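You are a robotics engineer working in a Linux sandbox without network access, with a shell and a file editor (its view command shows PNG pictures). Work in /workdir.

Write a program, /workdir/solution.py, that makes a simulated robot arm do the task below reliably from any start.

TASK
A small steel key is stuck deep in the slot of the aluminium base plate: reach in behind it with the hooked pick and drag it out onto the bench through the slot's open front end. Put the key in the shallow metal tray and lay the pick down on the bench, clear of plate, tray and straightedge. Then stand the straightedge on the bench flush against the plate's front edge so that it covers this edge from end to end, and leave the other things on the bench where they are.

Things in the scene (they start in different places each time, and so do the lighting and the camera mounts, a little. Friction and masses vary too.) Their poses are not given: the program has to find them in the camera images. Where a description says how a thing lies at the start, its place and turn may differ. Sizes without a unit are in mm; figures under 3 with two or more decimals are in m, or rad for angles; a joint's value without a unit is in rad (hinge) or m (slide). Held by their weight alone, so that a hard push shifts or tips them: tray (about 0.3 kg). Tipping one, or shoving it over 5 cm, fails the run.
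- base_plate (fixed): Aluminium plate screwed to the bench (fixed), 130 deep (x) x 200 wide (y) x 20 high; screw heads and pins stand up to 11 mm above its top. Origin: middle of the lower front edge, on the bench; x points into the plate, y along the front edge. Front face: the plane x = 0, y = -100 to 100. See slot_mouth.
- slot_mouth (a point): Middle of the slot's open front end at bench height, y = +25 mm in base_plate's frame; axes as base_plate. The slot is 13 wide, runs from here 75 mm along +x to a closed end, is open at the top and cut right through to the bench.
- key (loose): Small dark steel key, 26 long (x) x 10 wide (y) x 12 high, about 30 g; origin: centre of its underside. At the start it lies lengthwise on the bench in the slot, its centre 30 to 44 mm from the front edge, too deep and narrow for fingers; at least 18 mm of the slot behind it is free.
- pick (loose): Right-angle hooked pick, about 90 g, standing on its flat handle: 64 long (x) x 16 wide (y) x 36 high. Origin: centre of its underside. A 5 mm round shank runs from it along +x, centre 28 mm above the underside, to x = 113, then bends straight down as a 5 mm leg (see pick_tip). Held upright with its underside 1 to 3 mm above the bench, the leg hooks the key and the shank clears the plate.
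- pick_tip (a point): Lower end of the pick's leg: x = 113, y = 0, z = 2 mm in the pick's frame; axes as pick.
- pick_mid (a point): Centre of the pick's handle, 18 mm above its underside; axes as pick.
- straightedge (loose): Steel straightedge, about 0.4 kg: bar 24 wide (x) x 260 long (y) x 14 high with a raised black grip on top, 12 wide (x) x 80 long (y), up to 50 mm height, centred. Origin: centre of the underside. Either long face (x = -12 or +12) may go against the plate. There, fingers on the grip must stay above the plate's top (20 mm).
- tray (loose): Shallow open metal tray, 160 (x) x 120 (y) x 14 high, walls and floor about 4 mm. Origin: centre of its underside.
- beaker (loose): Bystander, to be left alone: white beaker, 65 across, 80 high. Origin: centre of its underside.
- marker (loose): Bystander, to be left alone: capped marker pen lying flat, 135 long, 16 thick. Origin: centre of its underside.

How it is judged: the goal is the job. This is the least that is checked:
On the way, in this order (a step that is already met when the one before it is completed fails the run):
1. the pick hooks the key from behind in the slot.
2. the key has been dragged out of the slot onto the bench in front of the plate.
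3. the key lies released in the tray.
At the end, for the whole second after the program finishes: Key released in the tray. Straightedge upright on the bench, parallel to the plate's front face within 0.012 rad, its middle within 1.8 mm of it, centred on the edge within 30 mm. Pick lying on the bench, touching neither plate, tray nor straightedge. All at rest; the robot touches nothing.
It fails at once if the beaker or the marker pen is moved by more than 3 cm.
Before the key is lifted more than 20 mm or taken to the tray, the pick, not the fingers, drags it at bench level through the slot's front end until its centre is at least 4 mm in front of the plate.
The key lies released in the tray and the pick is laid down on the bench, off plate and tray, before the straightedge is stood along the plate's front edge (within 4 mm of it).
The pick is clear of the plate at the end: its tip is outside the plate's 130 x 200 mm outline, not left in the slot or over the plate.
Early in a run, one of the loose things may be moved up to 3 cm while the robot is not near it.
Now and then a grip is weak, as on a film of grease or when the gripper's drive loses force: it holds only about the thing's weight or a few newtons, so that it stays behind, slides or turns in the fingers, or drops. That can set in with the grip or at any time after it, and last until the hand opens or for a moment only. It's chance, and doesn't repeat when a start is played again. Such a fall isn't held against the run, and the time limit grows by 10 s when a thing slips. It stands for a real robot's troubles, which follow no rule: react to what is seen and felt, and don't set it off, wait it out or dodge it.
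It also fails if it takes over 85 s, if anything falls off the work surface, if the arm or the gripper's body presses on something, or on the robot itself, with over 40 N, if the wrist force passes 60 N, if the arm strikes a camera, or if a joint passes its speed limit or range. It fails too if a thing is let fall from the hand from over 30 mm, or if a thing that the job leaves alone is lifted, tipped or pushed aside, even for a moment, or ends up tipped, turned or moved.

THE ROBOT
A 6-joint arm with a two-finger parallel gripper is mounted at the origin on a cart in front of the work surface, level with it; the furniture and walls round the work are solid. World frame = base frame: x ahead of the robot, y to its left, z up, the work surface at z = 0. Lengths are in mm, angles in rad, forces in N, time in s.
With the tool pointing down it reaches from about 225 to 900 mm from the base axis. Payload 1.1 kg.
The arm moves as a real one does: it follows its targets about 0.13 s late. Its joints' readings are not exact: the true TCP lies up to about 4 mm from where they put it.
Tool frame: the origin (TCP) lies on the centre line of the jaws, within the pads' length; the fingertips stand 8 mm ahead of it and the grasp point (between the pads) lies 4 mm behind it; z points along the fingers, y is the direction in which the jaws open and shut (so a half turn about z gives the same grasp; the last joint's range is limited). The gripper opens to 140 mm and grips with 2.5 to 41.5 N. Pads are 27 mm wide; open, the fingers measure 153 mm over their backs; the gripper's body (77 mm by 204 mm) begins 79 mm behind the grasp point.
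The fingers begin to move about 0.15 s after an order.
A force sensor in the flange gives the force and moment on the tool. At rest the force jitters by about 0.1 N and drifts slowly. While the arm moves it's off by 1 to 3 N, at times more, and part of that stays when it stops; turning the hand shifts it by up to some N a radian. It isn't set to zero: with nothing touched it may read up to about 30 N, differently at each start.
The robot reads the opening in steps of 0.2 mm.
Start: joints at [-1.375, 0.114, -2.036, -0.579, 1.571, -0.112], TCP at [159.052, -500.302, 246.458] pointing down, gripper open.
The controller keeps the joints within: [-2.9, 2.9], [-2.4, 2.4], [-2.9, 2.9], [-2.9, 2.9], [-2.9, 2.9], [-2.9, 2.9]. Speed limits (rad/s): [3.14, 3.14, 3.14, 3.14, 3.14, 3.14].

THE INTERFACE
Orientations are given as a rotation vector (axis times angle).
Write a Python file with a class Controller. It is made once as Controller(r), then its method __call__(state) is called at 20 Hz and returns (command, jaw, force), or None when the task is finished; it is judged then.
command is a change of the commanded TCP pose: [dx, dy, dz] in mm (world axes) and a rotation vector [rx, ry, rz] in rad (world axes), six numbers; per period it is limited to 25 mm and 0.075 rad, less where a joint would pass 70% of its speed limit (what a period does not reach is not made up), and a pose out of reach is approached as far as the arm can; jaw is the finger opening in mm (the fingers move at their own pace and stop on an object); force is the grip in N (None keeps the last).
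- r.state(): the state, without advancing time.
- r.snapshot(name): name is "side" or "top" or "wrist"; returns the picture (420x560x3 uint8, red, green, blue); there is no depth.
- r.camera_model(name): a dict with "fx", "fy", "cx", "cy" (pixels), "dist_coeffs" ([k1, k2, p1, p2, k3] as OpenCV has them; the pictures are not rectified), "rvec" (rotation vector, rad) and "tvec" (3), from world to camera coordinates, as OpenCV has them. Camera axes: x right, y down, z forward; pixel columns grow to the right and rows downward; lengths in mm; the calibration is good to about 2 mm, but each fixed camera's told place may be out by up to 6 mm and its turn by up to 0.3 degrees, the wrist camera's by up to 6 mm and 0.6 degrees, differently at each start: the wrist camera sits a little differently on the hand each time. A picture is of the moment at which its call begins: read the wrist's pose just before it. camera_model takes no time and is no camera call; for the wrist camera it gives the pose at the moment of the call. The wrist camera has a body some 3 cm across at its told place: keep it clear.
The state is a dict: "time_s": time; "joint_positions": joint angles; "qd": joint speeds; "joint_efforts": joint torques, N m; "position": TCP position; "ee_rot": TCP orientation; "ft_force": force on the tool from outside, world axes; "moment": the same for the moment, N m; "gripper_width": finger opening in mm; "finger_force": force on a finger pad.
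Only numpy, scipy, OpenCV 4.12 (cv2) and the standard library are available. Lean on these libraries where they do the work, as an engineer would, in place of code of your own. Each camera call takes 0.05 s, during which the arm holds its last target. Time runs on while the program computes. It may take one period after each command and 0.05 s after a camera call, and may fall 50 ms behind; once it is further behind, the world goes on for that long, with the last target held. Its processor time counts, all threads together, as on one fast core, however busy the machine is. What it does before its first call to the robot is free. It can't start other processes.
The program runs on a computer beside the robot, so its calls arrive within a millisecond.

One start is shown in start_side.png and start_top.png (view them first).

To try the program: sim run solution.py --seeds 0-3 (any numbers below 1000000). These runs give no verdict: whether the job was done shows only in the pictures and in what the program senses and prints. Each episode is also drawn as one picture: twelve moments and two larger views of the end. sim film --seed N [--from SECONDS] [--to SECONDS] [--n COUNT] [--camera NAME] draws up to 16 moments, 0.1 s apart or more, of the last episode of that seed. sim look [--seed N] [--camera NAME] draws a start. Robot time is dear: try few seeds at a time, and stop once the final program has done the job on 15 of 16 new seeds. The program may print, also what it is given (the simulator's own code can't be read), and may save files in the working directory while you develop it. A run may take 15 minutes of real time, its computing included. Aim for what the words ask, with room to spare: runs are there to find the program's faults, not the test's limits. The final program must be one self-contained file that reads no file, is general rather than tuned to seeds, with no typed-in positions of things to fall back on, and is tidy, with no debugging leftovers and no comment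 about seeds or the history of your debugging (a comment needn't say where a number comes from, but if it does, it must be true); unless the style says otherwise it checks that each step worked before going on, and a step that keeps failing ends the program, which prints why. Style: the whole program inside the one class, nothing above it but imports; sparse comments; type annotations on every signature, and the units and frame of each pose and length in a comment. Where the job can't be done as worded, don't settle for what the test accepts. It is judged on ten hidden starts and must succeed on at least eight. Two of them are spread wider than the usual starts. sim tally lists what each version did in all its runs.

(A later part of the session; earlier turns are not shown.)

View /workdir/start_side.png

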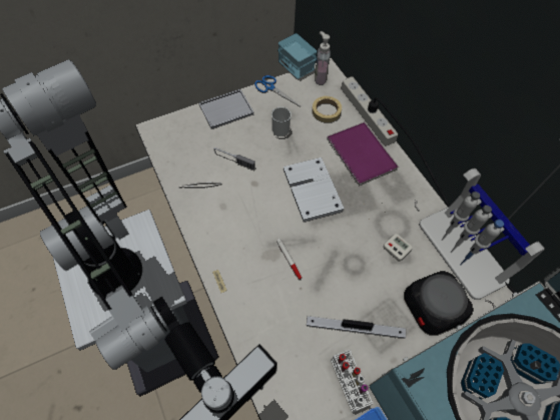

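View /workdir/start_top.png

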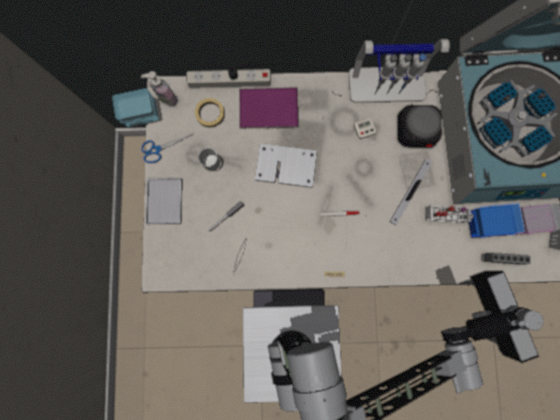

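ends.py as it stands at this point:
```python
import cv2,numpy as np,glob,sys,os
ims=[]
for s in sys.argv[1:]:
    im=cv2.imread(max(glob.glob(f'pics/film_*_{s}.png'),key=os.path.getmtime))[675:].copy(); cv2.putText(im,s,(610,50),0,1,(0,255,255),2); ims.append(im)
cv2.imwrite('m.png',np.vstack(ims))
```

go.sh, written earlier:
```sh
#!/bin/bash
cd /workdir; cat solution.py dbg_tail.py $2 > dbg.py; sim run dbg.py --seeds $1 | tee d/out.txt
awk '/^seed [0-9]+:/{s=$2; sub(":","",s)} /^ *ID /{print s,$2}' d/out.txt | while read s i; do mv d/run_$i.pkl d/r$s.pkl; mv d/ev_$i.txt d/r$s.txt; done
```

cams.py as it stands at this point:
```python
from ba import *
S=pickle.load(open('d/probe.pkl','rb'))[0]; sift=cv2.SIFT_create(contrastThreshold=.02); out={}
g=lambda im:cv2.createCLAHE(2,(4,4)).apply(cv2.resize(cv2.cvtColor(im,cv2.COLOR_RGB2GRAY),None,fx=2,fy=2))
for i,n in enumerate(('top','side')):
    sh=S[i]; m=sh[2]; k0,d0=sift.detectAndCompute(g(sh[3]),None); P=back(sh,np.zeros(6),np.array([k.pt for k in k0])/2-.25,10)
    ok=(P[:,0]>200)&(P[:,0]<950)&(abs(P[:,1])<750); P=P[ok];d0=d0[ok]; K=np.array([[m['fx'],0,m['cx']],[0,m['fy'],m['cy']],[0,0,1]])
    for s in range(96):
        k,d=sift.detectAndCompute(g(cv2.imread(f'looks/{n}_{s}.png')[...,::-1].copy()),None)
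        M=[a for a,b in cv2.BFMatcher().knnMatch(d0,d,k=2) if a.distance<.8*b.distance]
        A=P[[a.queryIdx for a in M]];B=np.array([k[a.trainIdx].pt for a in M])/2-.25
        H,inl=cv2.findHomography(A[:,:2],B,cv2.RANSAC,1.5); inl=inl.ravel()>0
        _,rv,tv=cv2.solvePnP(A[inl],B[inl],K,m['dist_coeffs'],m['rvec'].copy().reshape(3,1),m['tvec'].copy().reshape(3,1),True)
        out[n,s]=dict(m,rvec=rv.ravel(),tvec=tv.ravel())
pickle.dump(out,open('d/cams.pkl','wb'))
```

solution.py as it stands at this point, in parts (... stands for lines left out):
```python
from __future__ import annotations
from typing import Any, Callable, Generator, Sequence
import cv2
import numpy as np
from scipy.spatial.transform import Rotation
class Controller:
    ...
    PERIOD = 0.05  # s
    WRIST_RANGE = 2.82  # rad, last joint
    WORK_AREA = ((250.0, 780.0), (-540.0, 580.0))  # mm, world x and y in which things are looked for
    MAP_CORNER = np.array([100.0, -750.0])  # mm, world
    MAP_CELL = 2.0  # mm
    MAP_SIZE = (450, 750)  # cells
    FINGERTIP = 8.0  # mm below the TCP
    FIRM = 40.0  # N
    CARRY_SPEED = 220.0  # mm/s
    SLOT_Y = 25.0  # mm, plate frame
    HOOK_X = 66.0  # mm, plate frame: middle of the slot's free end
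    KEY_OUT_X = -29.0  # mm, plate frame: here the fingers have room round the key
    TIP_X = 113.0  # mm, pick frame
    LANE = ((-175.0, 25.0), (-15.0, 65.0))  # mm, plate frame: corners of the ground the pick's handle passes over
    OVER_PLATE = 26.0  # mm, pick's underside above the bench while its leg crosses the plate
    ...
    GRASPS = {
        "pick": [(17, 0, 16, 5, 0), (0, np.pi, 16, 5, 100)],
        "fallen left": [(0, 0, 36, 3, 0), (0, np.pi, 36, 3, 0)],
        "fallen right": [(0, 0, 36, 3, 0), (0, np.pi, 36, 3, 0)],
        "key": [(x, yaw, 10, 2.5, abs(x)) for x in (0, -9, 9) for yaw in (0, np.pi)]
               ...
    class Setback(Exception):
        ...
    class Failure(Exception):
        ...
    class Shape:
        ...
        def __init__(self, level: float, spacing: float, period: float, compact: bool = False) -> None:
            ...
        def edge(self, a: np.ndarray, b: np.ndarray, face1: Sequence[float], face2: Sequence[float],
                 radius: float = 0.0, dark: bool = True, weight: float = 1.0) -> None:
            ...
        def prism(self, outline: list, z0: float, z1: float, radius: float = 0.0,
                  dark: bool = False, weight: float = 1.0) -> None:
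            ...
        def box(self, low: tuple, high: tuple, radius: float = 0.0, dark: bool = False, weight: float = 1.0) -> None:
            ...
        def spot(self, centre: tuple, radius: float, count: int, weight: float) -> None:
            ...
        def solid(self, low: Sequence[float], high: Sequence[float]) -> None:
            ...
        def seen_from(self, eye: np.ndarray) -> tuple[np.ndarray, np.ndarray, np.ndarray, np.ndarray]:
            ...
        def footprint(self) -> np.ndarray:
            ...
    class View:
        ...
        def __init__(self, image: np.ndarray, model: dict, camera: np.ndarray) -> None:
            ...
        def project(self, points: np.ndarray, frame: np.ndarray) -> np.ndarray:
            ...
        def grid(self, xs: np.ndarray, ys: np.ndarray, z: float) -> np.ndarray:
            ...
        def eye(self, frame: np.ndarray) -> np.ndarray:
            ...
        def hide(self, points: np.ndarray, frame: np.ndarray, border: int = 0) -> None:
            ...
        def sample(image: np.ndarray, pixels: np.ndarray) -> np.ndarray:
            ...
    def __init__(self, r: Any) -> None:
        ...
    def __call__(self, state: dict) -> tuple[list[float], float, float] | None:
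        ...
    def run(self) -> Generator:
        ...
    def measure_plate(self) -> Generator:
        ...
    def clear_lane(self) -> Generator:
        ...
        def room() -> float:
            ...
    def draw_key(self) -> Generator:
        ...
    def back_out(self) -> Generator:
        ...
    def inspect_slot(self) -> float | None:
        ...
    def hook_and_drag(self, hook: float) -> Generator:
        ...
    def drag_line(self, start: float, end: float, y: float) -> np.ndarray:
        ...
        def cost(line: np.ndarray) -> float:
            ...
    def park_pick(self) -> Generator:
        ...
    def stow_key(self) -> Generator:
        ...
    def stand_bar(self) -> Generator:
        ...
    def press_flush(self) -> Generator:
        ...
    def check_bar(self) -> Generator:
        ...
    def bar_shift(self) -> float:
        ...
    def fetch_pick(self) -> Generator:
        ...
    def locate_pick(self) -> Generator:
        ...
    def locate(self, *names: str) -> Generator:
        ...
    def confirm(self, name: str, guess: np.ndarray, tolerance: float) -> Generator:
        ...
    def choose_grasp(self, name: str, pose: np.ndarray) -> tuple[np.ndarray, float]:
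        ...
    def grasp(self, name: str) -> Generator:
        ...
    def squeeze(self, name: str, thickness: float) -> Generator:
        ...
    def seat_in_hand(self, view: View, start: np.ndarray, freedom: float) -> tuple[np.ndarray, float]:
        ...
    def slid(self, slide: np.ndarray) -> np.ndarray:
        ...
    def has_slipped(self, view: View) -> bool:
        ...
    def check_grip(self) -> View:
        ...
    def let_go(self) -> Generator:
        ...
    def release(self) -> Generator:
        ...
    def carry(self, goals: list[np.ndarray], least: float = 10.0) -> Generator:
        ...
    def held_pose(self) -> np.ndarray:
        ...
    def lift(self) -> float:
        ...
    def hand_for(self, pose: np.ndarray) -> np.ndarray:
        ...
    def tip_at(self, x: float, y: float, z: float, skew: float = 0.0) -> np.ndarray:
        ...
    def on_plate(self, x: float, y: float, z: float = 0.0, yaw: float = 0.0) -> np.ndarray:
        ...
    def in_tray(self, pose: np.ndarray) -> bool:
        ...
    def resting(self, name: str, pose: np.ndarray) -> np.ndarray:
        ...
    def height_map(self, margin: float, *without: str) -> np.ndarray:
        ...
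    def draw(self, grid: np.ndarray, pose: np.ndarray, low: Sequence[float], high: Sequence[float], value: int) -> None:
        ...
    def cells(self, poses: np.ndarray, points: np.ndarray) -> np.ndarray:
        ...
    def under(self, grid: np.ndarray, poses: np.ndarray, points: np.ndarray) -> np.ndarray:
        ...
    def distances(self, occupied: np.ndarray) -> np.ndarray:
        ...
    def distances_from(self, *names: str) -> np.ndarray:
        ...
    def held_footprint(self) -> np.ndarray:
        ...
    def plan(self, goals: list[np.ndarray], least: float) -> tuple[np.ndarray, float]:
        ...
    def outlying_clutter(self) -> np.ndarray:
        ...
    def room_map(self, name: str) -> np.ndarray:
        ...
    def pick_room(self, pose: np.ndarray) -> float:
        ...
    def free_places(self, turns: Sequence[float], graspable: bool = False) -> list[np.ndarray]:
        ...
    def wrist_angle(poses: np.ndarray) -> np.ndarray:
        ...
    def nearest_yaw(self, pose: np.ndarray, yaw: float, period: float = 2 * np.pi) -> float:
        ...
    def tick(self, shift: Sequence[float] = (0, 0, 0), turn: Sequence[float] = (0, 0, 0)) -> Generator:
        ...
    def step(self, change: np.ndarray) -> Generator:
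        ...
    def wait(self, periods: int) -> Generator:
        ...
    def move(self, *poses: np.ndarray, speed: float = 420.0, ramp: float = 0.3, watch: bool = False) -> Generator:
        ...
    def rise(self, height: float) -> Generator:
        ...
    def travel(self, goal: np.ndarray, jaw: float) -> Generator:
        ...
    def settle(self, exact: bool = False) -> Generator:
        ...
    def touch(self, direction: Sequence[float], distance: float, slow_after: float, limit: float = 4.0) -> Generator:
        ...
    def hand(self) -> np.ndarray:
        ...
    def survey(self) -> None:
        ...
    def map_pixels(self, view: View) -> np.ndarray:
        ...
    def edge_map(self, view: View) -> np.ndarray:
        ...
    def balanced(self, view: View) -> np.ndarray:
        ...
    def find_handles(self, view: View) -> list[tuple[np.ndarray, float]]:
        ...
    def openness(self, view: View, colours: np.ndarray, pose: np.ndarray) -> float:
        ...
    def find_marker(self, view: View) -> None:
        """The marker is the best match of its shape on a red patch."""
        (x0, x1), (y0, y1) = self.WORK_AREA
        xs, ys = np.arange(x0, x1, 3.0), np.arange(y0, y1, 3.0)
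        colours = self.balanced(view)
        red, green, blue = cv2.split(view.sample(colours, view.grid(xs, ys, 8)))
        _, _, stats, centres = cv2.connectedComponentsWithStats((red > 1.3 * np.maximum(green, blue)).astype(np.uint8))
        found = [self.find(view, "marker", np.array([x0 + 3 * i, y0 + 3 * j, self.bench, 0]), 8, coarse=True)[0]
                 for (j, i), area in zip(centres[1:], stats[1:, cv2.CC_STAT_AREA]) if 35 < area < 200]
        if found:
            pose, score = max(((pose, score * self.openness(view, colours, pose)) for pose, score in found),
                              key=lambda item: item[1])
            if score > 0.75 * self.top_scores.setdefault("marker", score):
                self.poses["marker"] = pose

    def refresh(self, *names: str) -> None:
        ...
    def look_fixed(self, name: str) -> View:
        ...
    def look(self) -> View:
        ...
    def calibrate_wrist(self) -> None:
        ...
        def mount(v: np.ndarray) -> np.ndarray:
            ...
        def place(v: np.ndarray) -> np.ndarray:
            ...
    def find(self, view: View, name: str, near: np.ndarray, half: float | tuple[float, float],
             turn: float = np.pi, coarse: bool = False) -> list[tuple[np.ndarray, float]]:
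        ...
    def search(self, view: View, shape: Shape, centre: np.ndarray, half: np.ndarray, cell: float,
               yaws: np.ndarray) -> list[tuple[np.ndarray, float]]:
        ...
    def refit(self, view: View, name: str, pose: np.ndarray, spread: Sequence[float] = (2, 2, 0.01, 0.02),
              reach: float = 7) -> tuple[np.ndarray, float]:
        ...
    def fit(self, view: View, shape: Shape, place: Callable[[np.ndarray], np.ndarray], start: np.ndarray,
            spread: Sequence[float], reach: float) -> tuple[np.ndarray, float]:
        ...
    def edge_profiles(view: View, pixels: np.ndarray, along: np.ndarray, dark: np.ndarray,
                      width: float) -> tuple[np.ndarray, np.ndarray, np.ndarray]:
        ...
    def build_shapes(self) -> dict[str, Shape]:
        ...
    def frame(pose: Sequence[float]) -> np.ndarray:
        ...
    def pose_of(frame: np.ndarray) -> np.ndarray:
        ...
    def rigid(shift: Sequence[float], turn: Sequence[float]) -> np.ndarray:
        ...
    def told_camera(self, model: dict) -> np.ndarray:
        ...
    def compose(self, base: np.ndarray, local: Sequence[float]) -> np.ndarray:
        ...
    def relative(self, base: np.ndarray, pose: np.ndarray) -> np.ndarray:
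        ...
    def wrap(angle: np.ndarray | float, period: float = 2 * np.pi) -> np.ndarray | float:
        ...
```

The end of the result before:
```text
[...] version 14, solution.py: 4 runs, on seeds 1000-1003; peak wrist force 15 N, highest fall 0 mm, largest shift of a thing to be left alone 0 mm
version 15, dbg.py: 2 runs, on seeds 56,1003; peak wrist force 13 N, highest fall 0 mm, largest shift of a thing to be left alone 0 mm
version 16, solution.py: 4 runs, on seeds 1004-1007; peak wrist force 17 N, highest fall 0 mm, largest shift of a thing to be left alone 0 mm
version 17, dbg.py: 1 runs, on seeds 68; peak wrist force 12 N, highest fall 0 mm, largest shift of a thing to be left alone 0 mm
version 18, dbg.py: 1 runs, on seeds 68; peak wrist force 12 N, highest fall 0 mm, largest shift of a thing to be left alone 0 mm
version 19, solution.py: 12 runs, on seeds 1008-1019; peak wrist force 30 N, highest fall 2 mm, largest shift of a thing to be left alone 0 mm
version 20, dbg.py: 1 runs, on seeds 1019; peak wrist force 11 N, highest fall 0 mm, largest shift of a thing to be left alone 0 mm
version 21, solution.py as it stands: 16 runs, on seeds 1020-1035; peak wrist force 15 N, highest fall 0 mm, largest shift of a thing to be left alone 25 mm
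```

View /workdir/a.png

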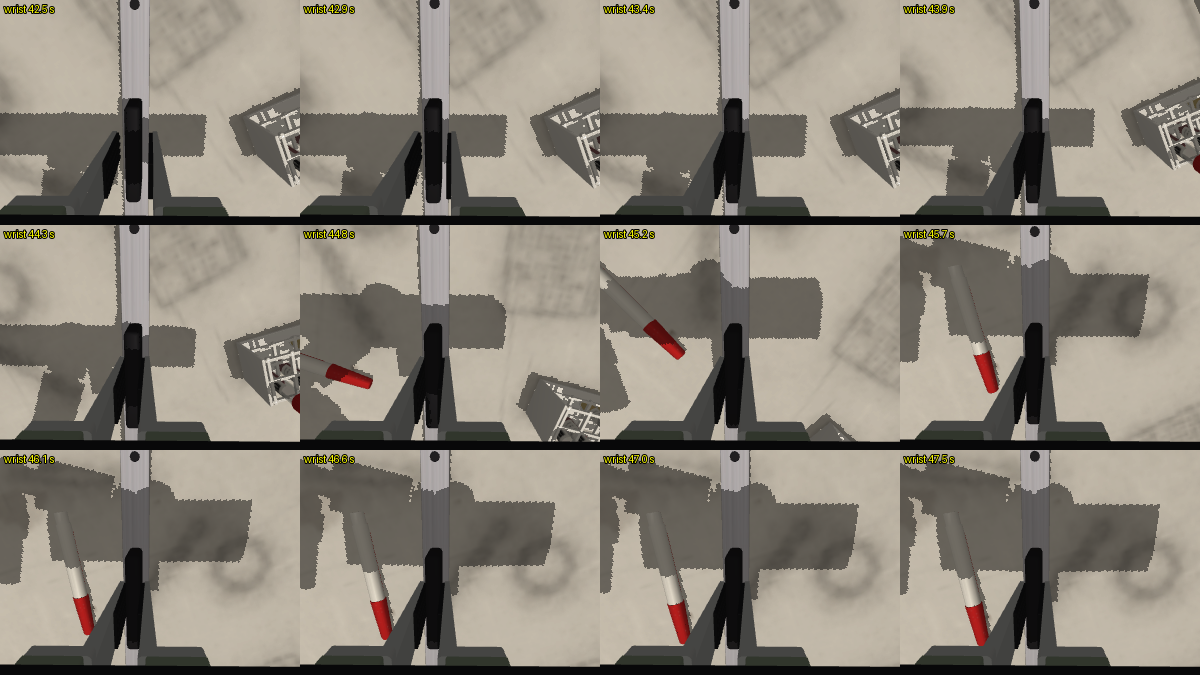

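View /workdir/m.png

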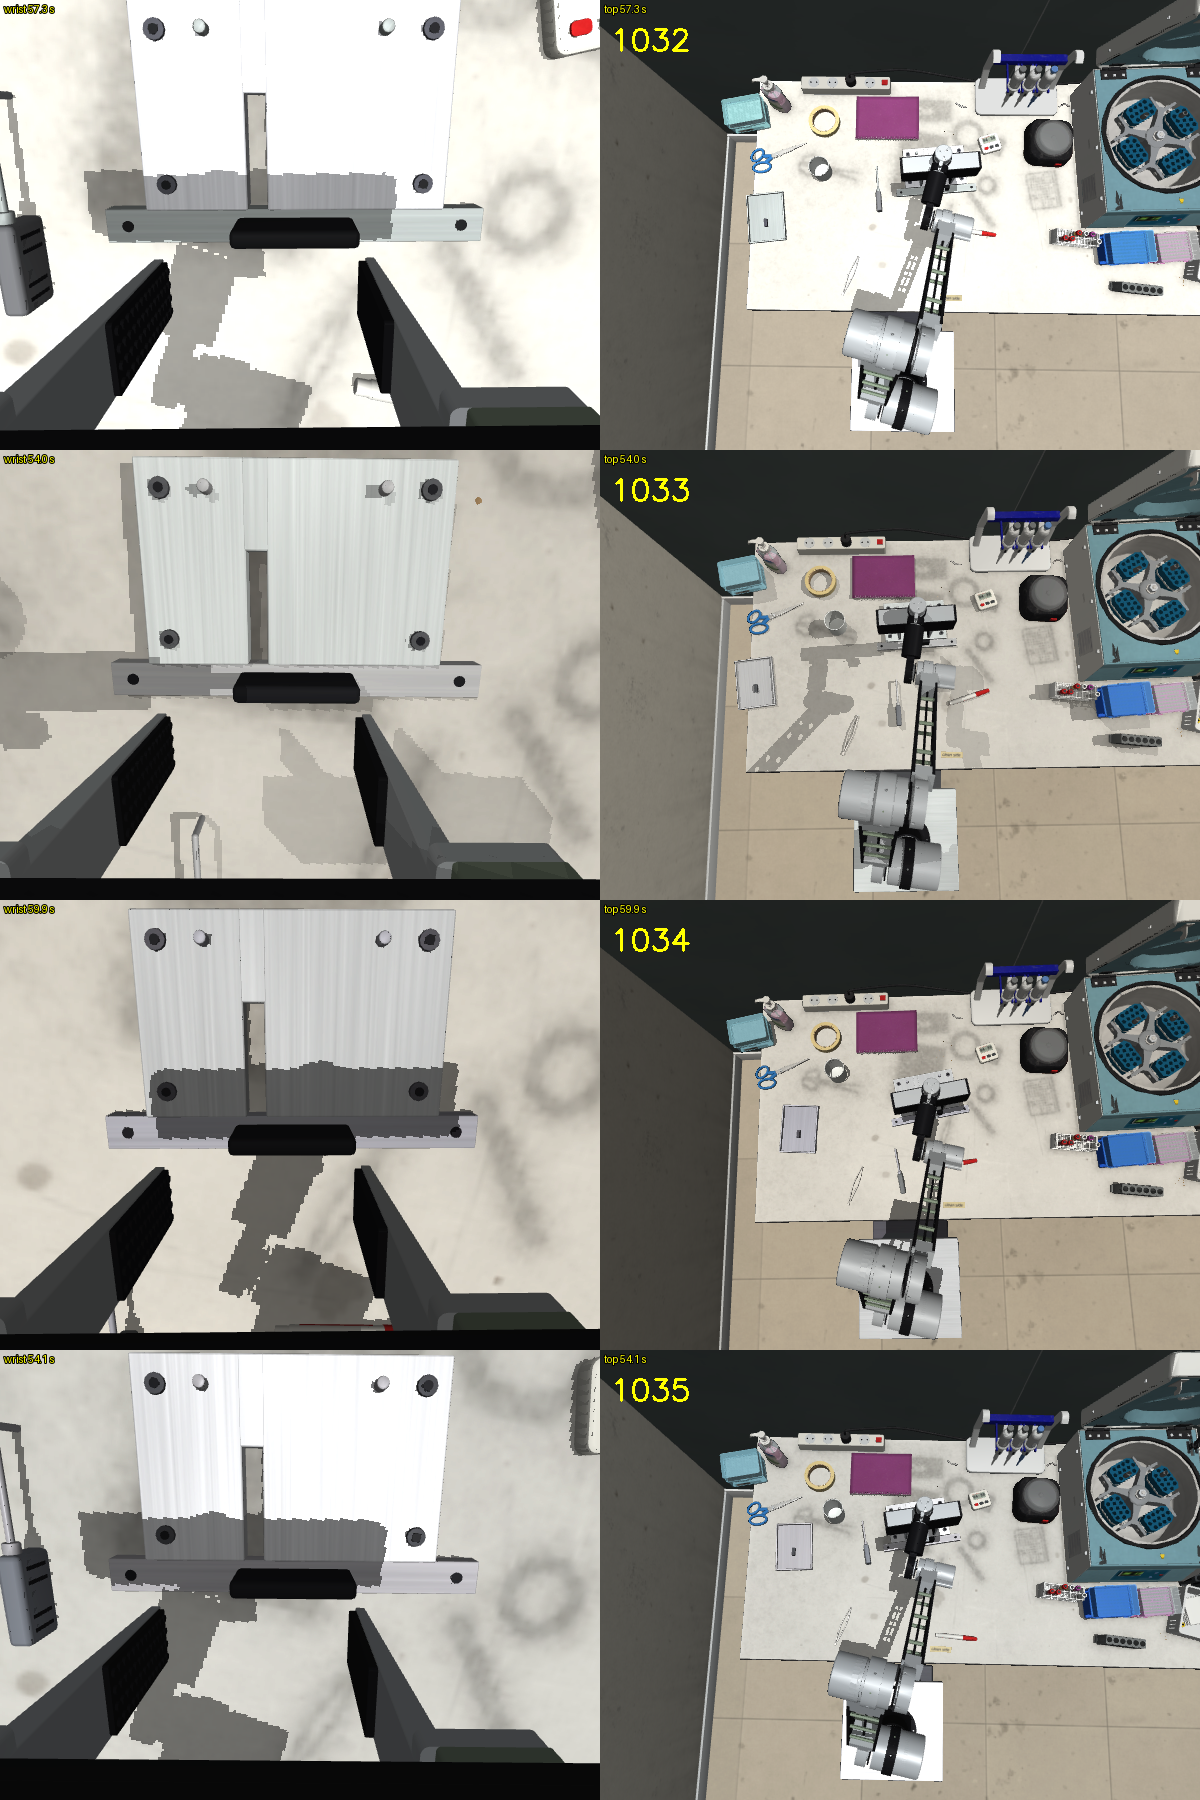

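```bash
cd /workdir && rows=""; for s in 1028 1029 1030 1031 1032 1033 1034 1035; do sim film --seed $s --from 0 --to 70 --n 2 --camera top | tail -1; done; python3 - <<'E'
import cv2,numpy as np,glob,os
ims=[]
for s in range(1028,1036):
    im=cv2.imread(max(glob.glob(f'/workdir/pics/part_*_{s}.png'),key=os.path.getmtime)); 
    a,b=im[:450,:600],im[:450,600:1200]
    o=np.dstack([cv2.cvtColor(x,cv2.COLOR_BGR2GRAY) for x in (a,a,b)])[100:340,120:460]
    o=cv2.resize(o,None,fx=1.7,fy=1.7,interpolation=cv2.INTER_CUBIC); cv2.putText(o,str(s),(5,25),0,.8,(0,255,0),2); ims.append(o)
ims.append(ims[0]*0)
cv2.imwrite('/workdir/m.png',np.vstack([np.hstack(ims[i:i+3]) for i in (0,3,6)])); print(im.shape)
E
```

View /workdir/m.png

```text
picture: /workdir/pics/part_13_1028.png
picture: /workdir/pics/part_14_1029.png
picture: /workdir/pics/part_15_1030.png
picture: /workdir/pics/part_16_1031.png
picture: /workdir/pics/part_17_1032.png
picture: /workdir/pics/part_18_1033.png
picture: /workdir/pics/part_19_1034.png
picture: /workdir/pics/part_20_1035.png
(450, 1200, 3)
```

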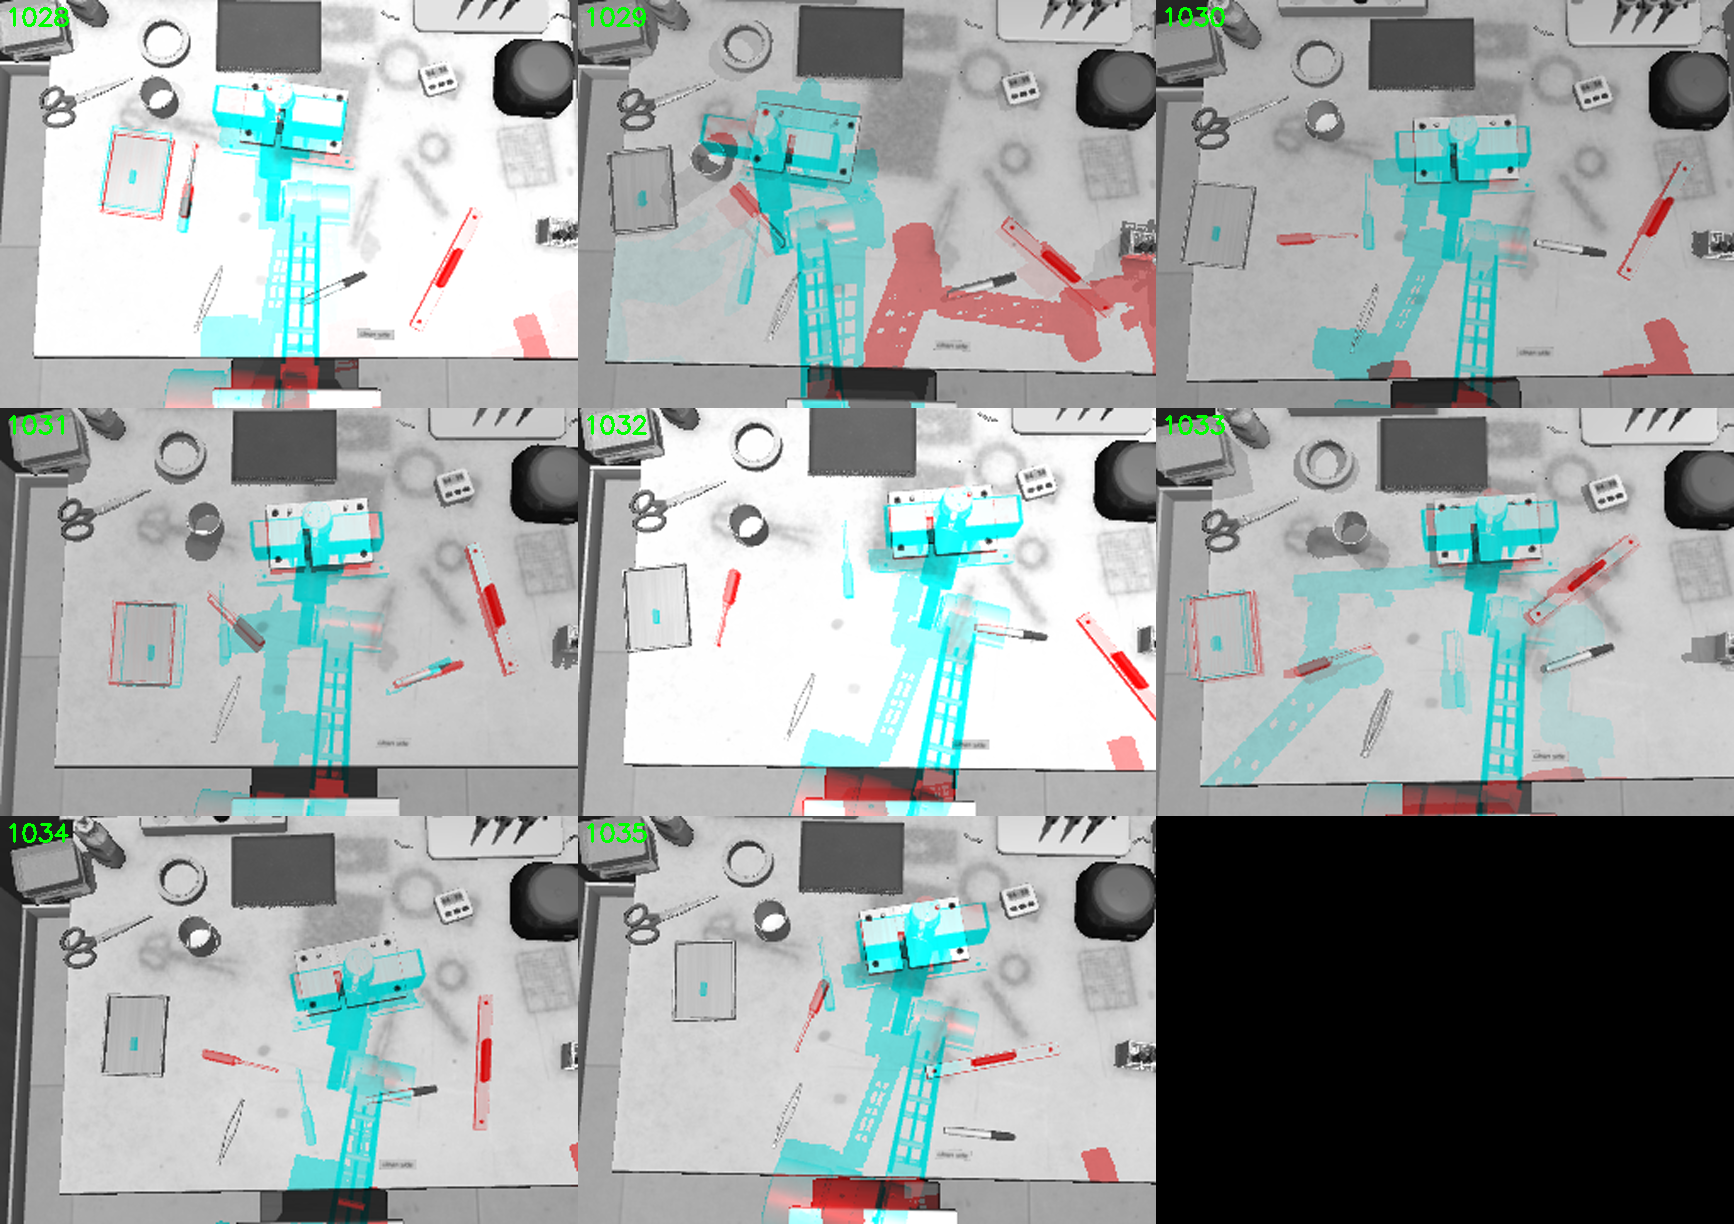

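```bash
cd /workdir && sim film --seed 1031 --from 39.5 --to 46 --n 16 --camera side;  cp pics/$(ls -t pics | head -1) a.png; sim film --seed 1031 --from 0 --to 44 --n 12 --camera top; cp pics/$(ls -t pics | head -1) b.png
```

View /workdir/a.png

View /workdir/b.png

```text
picture: /workdir/pics/part_21_1031.png
picture: /workdir/pics/part_22_1031.png
```

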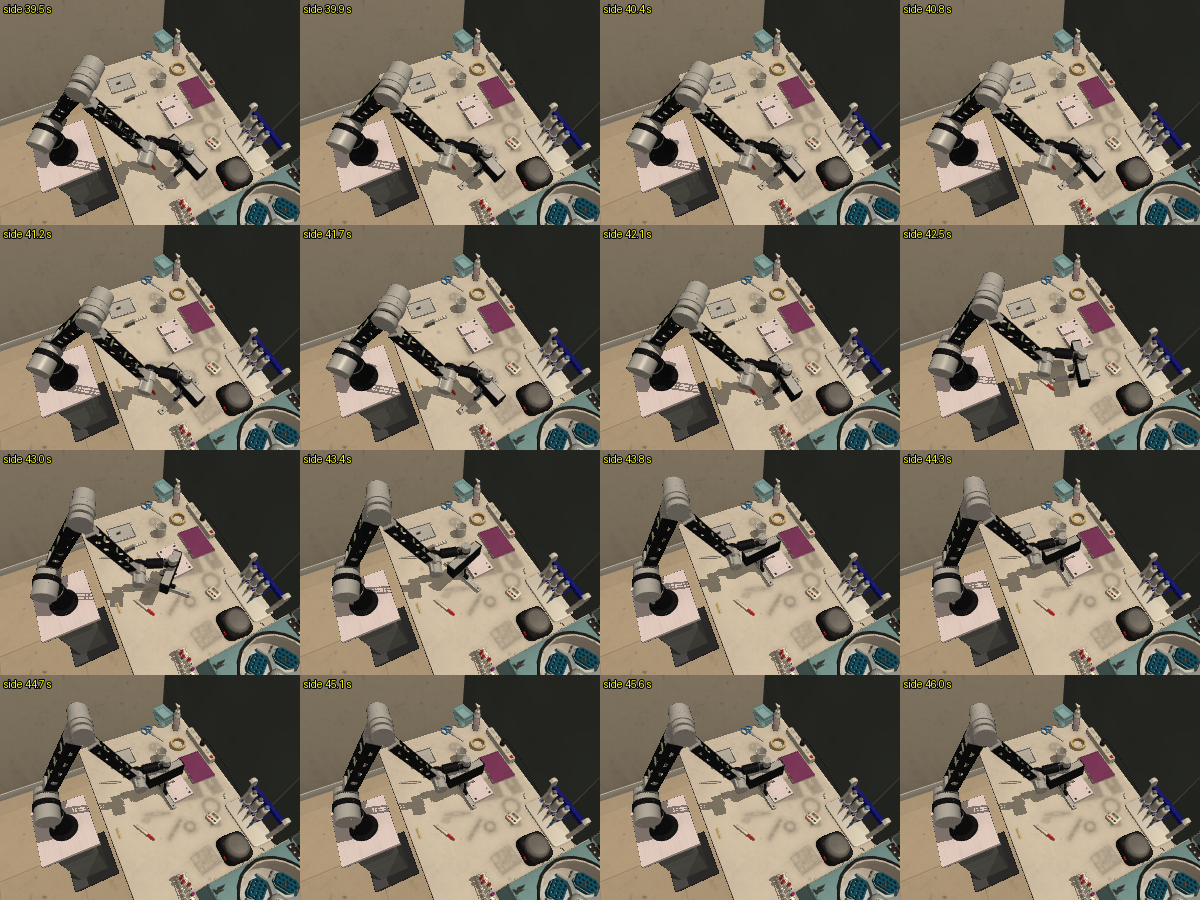

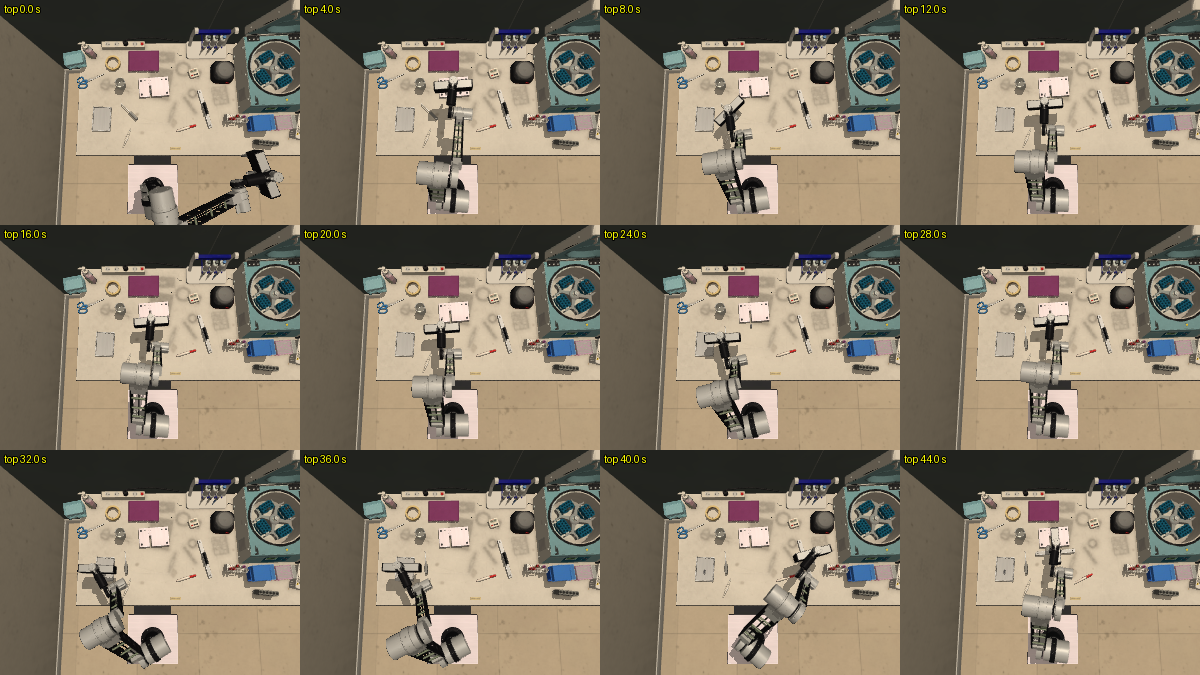

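```bash
cd /workdir && cp solution.py v21.py; ./go.sh 1031; grep "marker\|plan\|held\|find.* bar" d/r1031.txt; sim tally | tail -2
```

```text
seed 1031: ran (52.33 s, 2.93 s of it while the program computed)
  peaks (forces smoothed over 0.04 s; joint_speed as a share of its limit): {'wrist_N': 13.02, 'joint_speed': 0.48}
  printed:
    Straightedge: gap 0.69 mm, skew -0.0020 rad, off centre -1.8 mm
    Done at 50.9 s
    ID 1822531
seed 1031 drawn, picture: /workdir/pics/film_62_1031.png
1 run
  0.0 find 0 marker [444.448, -517.912, -0.0, 1.55] 0.36 / 0
  0.0 find 0 bar [512.998, -344.498, -0.0, -1.308] 0.446 / 0.176
  8.8 held pick [-16.001, 0.072, -12.044, 0.003] 15.826 39.989
  8.8 find 6 marker [446.525, -516.141, -0.695, 1.473] 0.308 / 0
  8.8 find 6 bar [515.72, -343.38, -0.695, -1.309] 0.508 / 0
  8.8 plan pick [477.289, 137.926, 12.305, 0.807] [436.921, 103.664, 11.81, 0.472] [466.302, 44.302, 11.348, 0.071] 10.0
 19.2 plan pick [526.191, 48.149, 37.349, 0.071] [479.1, 145.585, 37.349, 0.228] [462.191, 176.149, 37.349, 0.071] 23.97
 28.0 held key [0.33, -0.002, -10.105, 0.0] 9.65 40.0
 28.0 plan key [567.333, 11.972, 9.805, 0.058] [539.864, 128.566, 4.374, 0.105] [419.62, 319.536, -0.695, -0.032] 36.467
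 35.0 find 30 marker [447.114, -516.55, -0.695, 1.539] 0.35 / 0
 35.0 find 30 bar [515.909, -343.357, -0.695, -1.308] 0.506 / 0
 37.7 find 31 bar [517.007, -343.816, -0.695, -1.308] 0.705 / 0.484
 38.5 find 32 bar [517.647, -343.537, -0.695, -1.308] 0.725 / 0
 40.9 held bar [-1.29, -0.007, -33.551, -1.573] 11.773 40.0
 40.9 plan bar [517.629, -343.544, 33.305, 0.263] [548.408, -145.77, 33.073, -0.804] [558.176, -15.918, 32.856, -1.495] 14.8
 50.9 find 41 bar [585.012, -13.787, -1.155, 0.071] 0.565 / 0.32
version 21, solution.py as it stands: 16 runs, on seeds 1020-1035; peak wrist force 15 N, highest fall 0 mm, largest shift of a thing to be left alone 25 mm
version 22, dbg.py: 1 runs, on seeds 1031; peak wrist force 13 N, highest fall 0 mm, largest shift of a thing to be left alone 0 mm
```

```bash
cd /workdir && cat > t_mark.py <<'E'
import sys,pickle,cv2,numpy as np
from solution import Controller as C
np.set_printoptions(precision=2,suppress=True,linewidth=200)
c=C.__new__(C); c.shapes=c.build_shapes(); c.rng=np.random.default_rng(0); c.bench=0
ims=[]
for sd in (1031,1019,88,56,93,6,1003,68,9,20):
    S,L,E=pickle.load(open(f'd/r{sd}.pkl','rb')); s=S[0]
    v=C.View(s['im'],dict(fx=s['f'][0],fy=s['f'][1],cx=s['c'][0],cy=s['c'][1],dist_coeffs=[s['k1'],0]),s['cam'])
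    xs,ys=np.arange(250,780,3.),np.arange(-540,580,3.); col=c.balanced(v); r,g,b=cv2.split(v.sample(col,v.grid(xs,ys,8))); q=r/np.maximum(g,b)
    for th in (1.3,1.2):
        n,l,st,ce=cv2.connectedComponentsWithStats((q>th).astype(np.uint8))
        print(sd,th,[(int(250+3*ce[k,1]),int(-540+3*ce[k,0]),int(st[k,4]),round(float(q[l==k].max()),2)) for k in range(1,n) if st[k,4]>8])
    if sd in(1031,1019): ims.append(cv2.resize(s['im'][140:300,250:480,::-1],None,fx=4,fy=4,interpolation=cv2.INTER_NEAREST))
cv2.imwrite('m.png',np.hstack(ims))
E
python3 t_mark.py; ls looks | head -3; grep -n "looks" *.py *.sh | head
```

View /workdir/m.png

```text
1031 1.3 [(396, -259, 21, 1.37), (445, -525, 43, 1.63), (689, -502, 28, 1.72)]
1031 1.2 [(397, -261, 46, 1.37), (445, -524, 56, 1.63), (690, -502, 33, 1.72), (742, -269, 9, 1.33)]
1019 1.3 [(258, -300, 54, 1.93), (439, -524, 39, 1.56), (682, -501, 16, 1.51)]
1019 1.2 [(259, -300, 64, 1.93), (439, -524, 52, 1.56), (680, -501, 24, 1.51)]
88 1.3 [(289, -182, 63, 2.97), (455, -520, 62, 2.17), (699, -495, 45, 2.78)]
88 1.2 [(290, -182, 76, 2.97), (456, -520, 81, 2.17), (698, -495, 54, 2.78), (750, -262, 12, 1.38)]
56 1.3 [(403, -209, 68, 2.85), (448, -527, 34, 1.9), (695, -509, 47, 3.18)]
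56 1.2 [(404, -209, 80, 2.85), (448, -527, 49, 1.9), (695, -509, 55, 3.18), (746, -275, 13, 1.42)]
93 1.3 [(417, -332, 57, 2.02), (452, -527, 39, 1.67), (697, -510, 27, 1.78)]
93 1.2 [(417, -331, 69, 2.02), (452, -527, 46, 1.67), (697, -510, 36, 1.78)]
6 1.3 [(340, -325, 61, 2.25), (450, -526, 41, 1.6), (695, -506, 25, 1.74)]
6 1.2 [(340, -325, 75, 2.25), (450, -526, 51, 1.6), (694, -505, 35, 1.74), (745, -271, 11, 1.39)]
1003 1.3 [(299, -304, 57, 2.85), (450, -522, 62, 2.08), (694, -498, 42, 2.88)]
1003 1.2 [(298, -305, 73, 2.85), (450, -522, 76, 2.08), (694, -498, 55, 2.88), (745, -264, 10, 1.38)]
68 1.3 [(458, -522, 52, 1.8), (457, -268, 60, 2.07), (702, -498, 32, 1.8)]
68 1.2 [(458, -521, 72, 1.8), (457, -269, 77, 2.07), (702, -498, 39, 1.8), (754, -265, 11, 1.35)]
9 1.3 [(455, -523, 62, 2.22), (500, -279, 71, 3.3), (699, -501, 44, 2.93)]
9 1.2 [(455, -522, 71, 2.22), (500, -279, 83, 3.3), (699, -501, 52, 2.93)]
20 1.3 [(436, -286, 57, 1.69), (446, -529, 28, 1.54), (691, -510, 22, 1.66)]
20 1.2 [(436, -287, 72, 1.69), (446, -528, 42, 1.54), (691, -511, 32, 1.66), (743, -276, 10, 1.37)]
side_0.png
side_1.png
side_10.png
cams.py:8:        k,d=sift.detectAndCompute(g(cv2.imread(f'looks/{n}_{s}.png')[...,::-1].copy()),None)
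dbg.py:55:            self.period = period  # turn after which it looks the same
dbg.py:908:        """How much the ground round a place looks like bare bench, 0 to 1."""
solution.py:55:            self.period = period  # turn after which it looks the same
solution.py:908:        """How much the ground round a place looks like bare bench, 0 to 1."""
sx.py:55:            self.period = period  # turn after which it looks the same
sx.py:908:        """How much the ground round a place looks like bare bench, 0 to 1."""
t_top.py:8:    im=cv2.imread(f'looks/top_{s}.png'); v=C.View(im[...,::-1],sh[2],told(sh))
t_top2.py:9:    def snapshot(s,n): return cv2.imread(f'looks/{n}_{s.k}.png')[...,::-1]
v19.py:55:            self.period = period  # turn after which it looks the same
```

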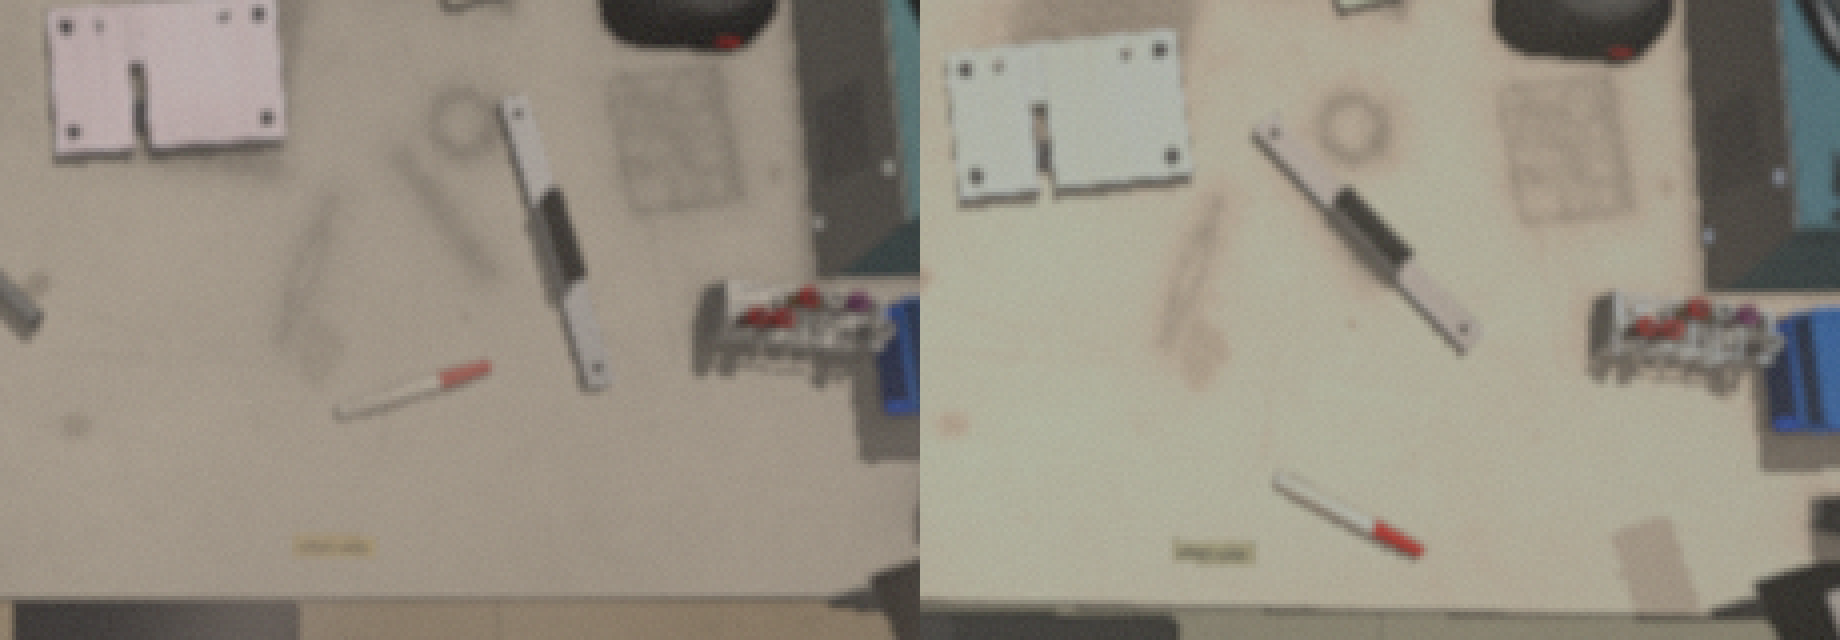

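```bash
cd /workdir && python3 - <<'E'
s=open('solution.py').read()
for a,b in (("(red > 1.3 * np.maximum(green, blue))","(red > 1.2 * np.maximum(green, blue))"),("if 35 < area < 200]","if 20 < area < 200]")):
    assert s.count(a)==1; s=s.replace(a,b)
open('solution.py','w').write(s)
E
diff v21.py solution.py; cat > t_mark2.py <<'E'
import pickle,cv2,numpy as np,glob,time
import solution,v21
CM=pickle.load(open('d/cams.pkl','rb'))
def seq(M,mk):
    C=M.Controller;c=C.__new__(C); c.shapes=SH; c.rng=np.random.default_rng(0); c.bench=0; c.poses={}; c.top_scores={}; out=[]; t=time.process_time()
    for v in mk(C,c): c.find_marker(v); out.append(c.poses.get('marker',np.zeros(4)).copy())
    return np.array(out),(time.process_time()-t)/len(out)
SH=solution.Controller.__new__(solution.Controller).build_shapes(); n=0; T=[]
jobs=[(f'look {k}',lambda C,c,k=k:[C.View(cv2.imread(f'looks/top_{k}.png')[...,::-1],CM['top',k],c.told_camera(CM['top',k]))]) for k in range(96)]
for f in sorted(glob.glob('d/r[0-9]*.pkl')):
    S=[s for s in pickle.load(open(f,'rb'))[0] if s['k']=='t']; S=[s for s in S if np.linalg.norm(s['cam'][:3,3]-S[0]['cam'][:3,3])<50]
    jobs.append((f,lambda C,c,S=S:[C.View(s['im'],dict(fx=s['f'][0],fy=s['f'][1],cx=s['c'][0],cy=s['c'][1],dist_coeffs=[s['k1'],0]),s['cam']) for s in S]))
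for name,mk in jobs:
    (a,ta),(b,tb)=seq(v21,mk),seq(solution,mk); n+=len(a); T.append((ta,tb))
    tail=lambda p:p[:,:2]-110*np.c_[np.cos(p[:,3]),np.sin(p[:,3])]
    d=np.maximum(np.linalg.norm(a[:,:2]-b[:,:2],axis=1),np.linalg.norm(tail(a)-tail(b),axis=1))
    if d.max()>6: print(name,d.round(0),a.round(2).tolist(),b.round(2).tolist())
print(n,'pictures',len(jobs),'starts',np.mean(T,0))
E
python3 t_mark2.py
```

```text
919c919
<         _, _, stats, centres = cv2.connectedComponentsWithStats((red > 1.3 * np.maximum(green, blue)).astype(np.uint8))
---
>         _, _, stats, centres = cv2.connectedComponentsWithStats((red > 1.2 * np.maximum(green, blue)).astype(np.uint8))
921c921
<                  for (j, i), area in zip(centres[1:], stats[1:, cv2.CC_STAT_AREA]) if 35 < area < 200]
---
>                  for (j, i), area in zip(centres[1:], stats[1:, cv2.CC_STAT_AREA]) if 20 < area < 200]
look 24 [9.] [[378.79, -182.6, -0.0, -1.29]] [[379.67, -182.42, -0.0, -1.36]]
look 44 [16.] [[423.05, -244.79, -0.0, -1.64]] [[421.14, -244.97, -0.0, -1.51]]
look 62 [11.] [[368.41, -216.65, -0.0, -1.58]] [[366.44, -217.11, -0.0, -1.5]]
look 83 [11.] [[291.89, -179.16, -0.0, -1.63]] [[291.56, -179.0, -0.0, -1.53]]
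look 84 [12.] [[408.51, -103.33, -0.0, -1.09]] [[407.68, -104.07, -0.0, -1.21]]
look 87 [14.] [[314.05, -245.79, -0.0, -2.03]] [[309.4, -243.93, -0.0, -1.95]]
look 88 [9.] [[286.63, -185.71, -0.0, -1.55]] [[284.57, -185.64, -0.0, -1.49]]
d/r1031.pkl [474. 480. 474. 475.] [[444.45, -517.91, -0.0, 1.55], [446.17, -516.07, -0.0, 1.59], [445.49, -516.76, -0.0, 1.59], [445.53, -516.49, -0.0, 1.59]] [[397.26, -264.62, -0.0, -1.21], [398.42, -257.5, 0.0, -1.2], [400.56, -263.14, -0.0, -1.2], [399.96, -262.22, -0.0, -1.21]]
d/r12.pkl [ 2. 10.  1.  1.] [[269.78, -341.19, -0.0, -1.63], [271.78, -340.78, -0.0, -1.53], [271.73, -340.79, -0.0, -1.53], [271.76, -340.95, -0.0, -1.53]] [[269.59, -343.57, -0.0, -1.63], [271.15, -341.57, -0.0, -1.62], [270.4, -341.35, -0.0, -1.55], [270.4, -341.43, -0.0, -1.55]]
d/r49.pkl [ 3.  0.  9. 11.  9.] [[427.67, -268.44, -0.0, -1.42], [429.22, -264.29, -0.0, -1.49], [427.46, -264.67, -0.0, -1.42], [429.36, -264.83, -0.0, -1.49], [427.4, -264.66, -0.0, -1.42]] [[429.49, -270.46, -0.0, -1.39], [429.14, -264.12, -0.0, -1.49], [429.24, -264.26, -0.0, -1.49], [429.31, -267.22, -0.0, -1.39], [429.18, -263.92, -0.0, -1.49]]
d/r88.pkl [9. 0. 0. 9.] [[289.84, -181.13, -0.0, -1.56], [283.06, -183.85, -0.0, -1.49], [283.06, -183.85, -0.0, -1.49], [283.09, -183.35, -0.0, -1.49]] [[288.77, -181.42, -0.0, -1.48], [283.25, -183.96, -0.0, -1.49], [283.25, -183.96, -0.0, -1.49], [284.53, -183.63, -0.0, -1.55]]
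160 pictures 110 starts [0.09624671 0.1082372 ]
```

```bash
cd /workdir && sim run solution.py --seeds 1031; python3 ends.py 1031; sim tally | tail -3; rm -f sx.py t_seat2.py x.py; awk 'length>120' solution.py
```

View /workdir/m.png

```text
seed 1031: ran (53.82 s, 3.37 s of it while the program computed)
  peaks (forces smoothed over 0.04 s; joint_speed as a share of its limit): {'wrist_N': 12.02, 'joint_speed': 0.44}
  printed:
    28.3 s: only 9.1 N on the key
    Straightedge: gap 0.72 mm, skew -0.0016 rad, off centre -0.1 mm
    Done at 52.4 s
seed 1031 drawn, picture: /workdir/pics/film_63_1031.png
1 run
version 21, solution.py: 16 runs, on seeds 1020-1035; peak wrist force 15 N, highest fall 0 mm, largest shift of a thing to be left alone 25 mm
version 22, dbg.py: 1 runs, on seeds 1031; peak wrist force 13 N, highest fall 0 mm, largest shift of a thing to be left alone 0 mm
version 23, solution.py as it stands: 1 runs, on seeds 1031; peak wrist force 12 N, highest fall 0 mm, largest shift of a thing to be left alone 0 mm
```

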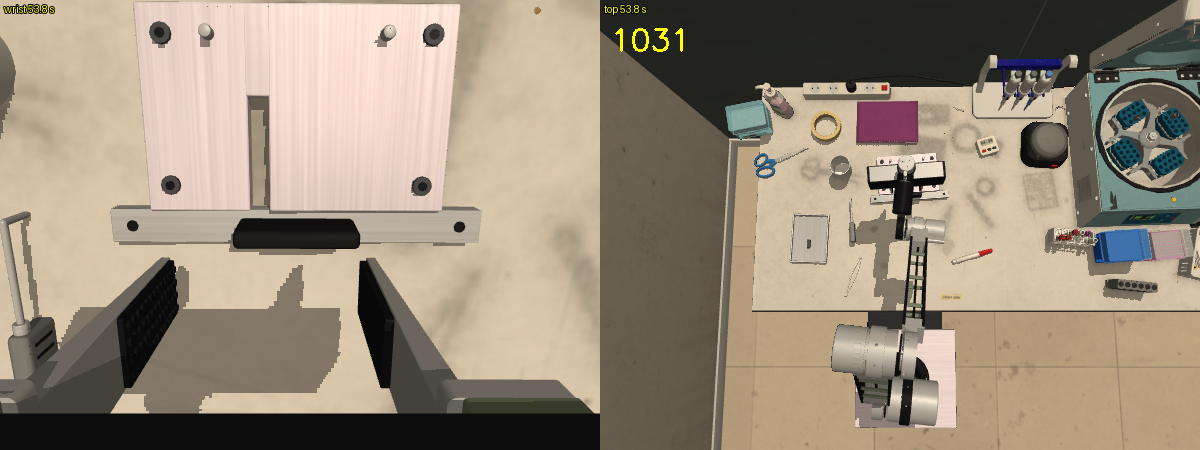

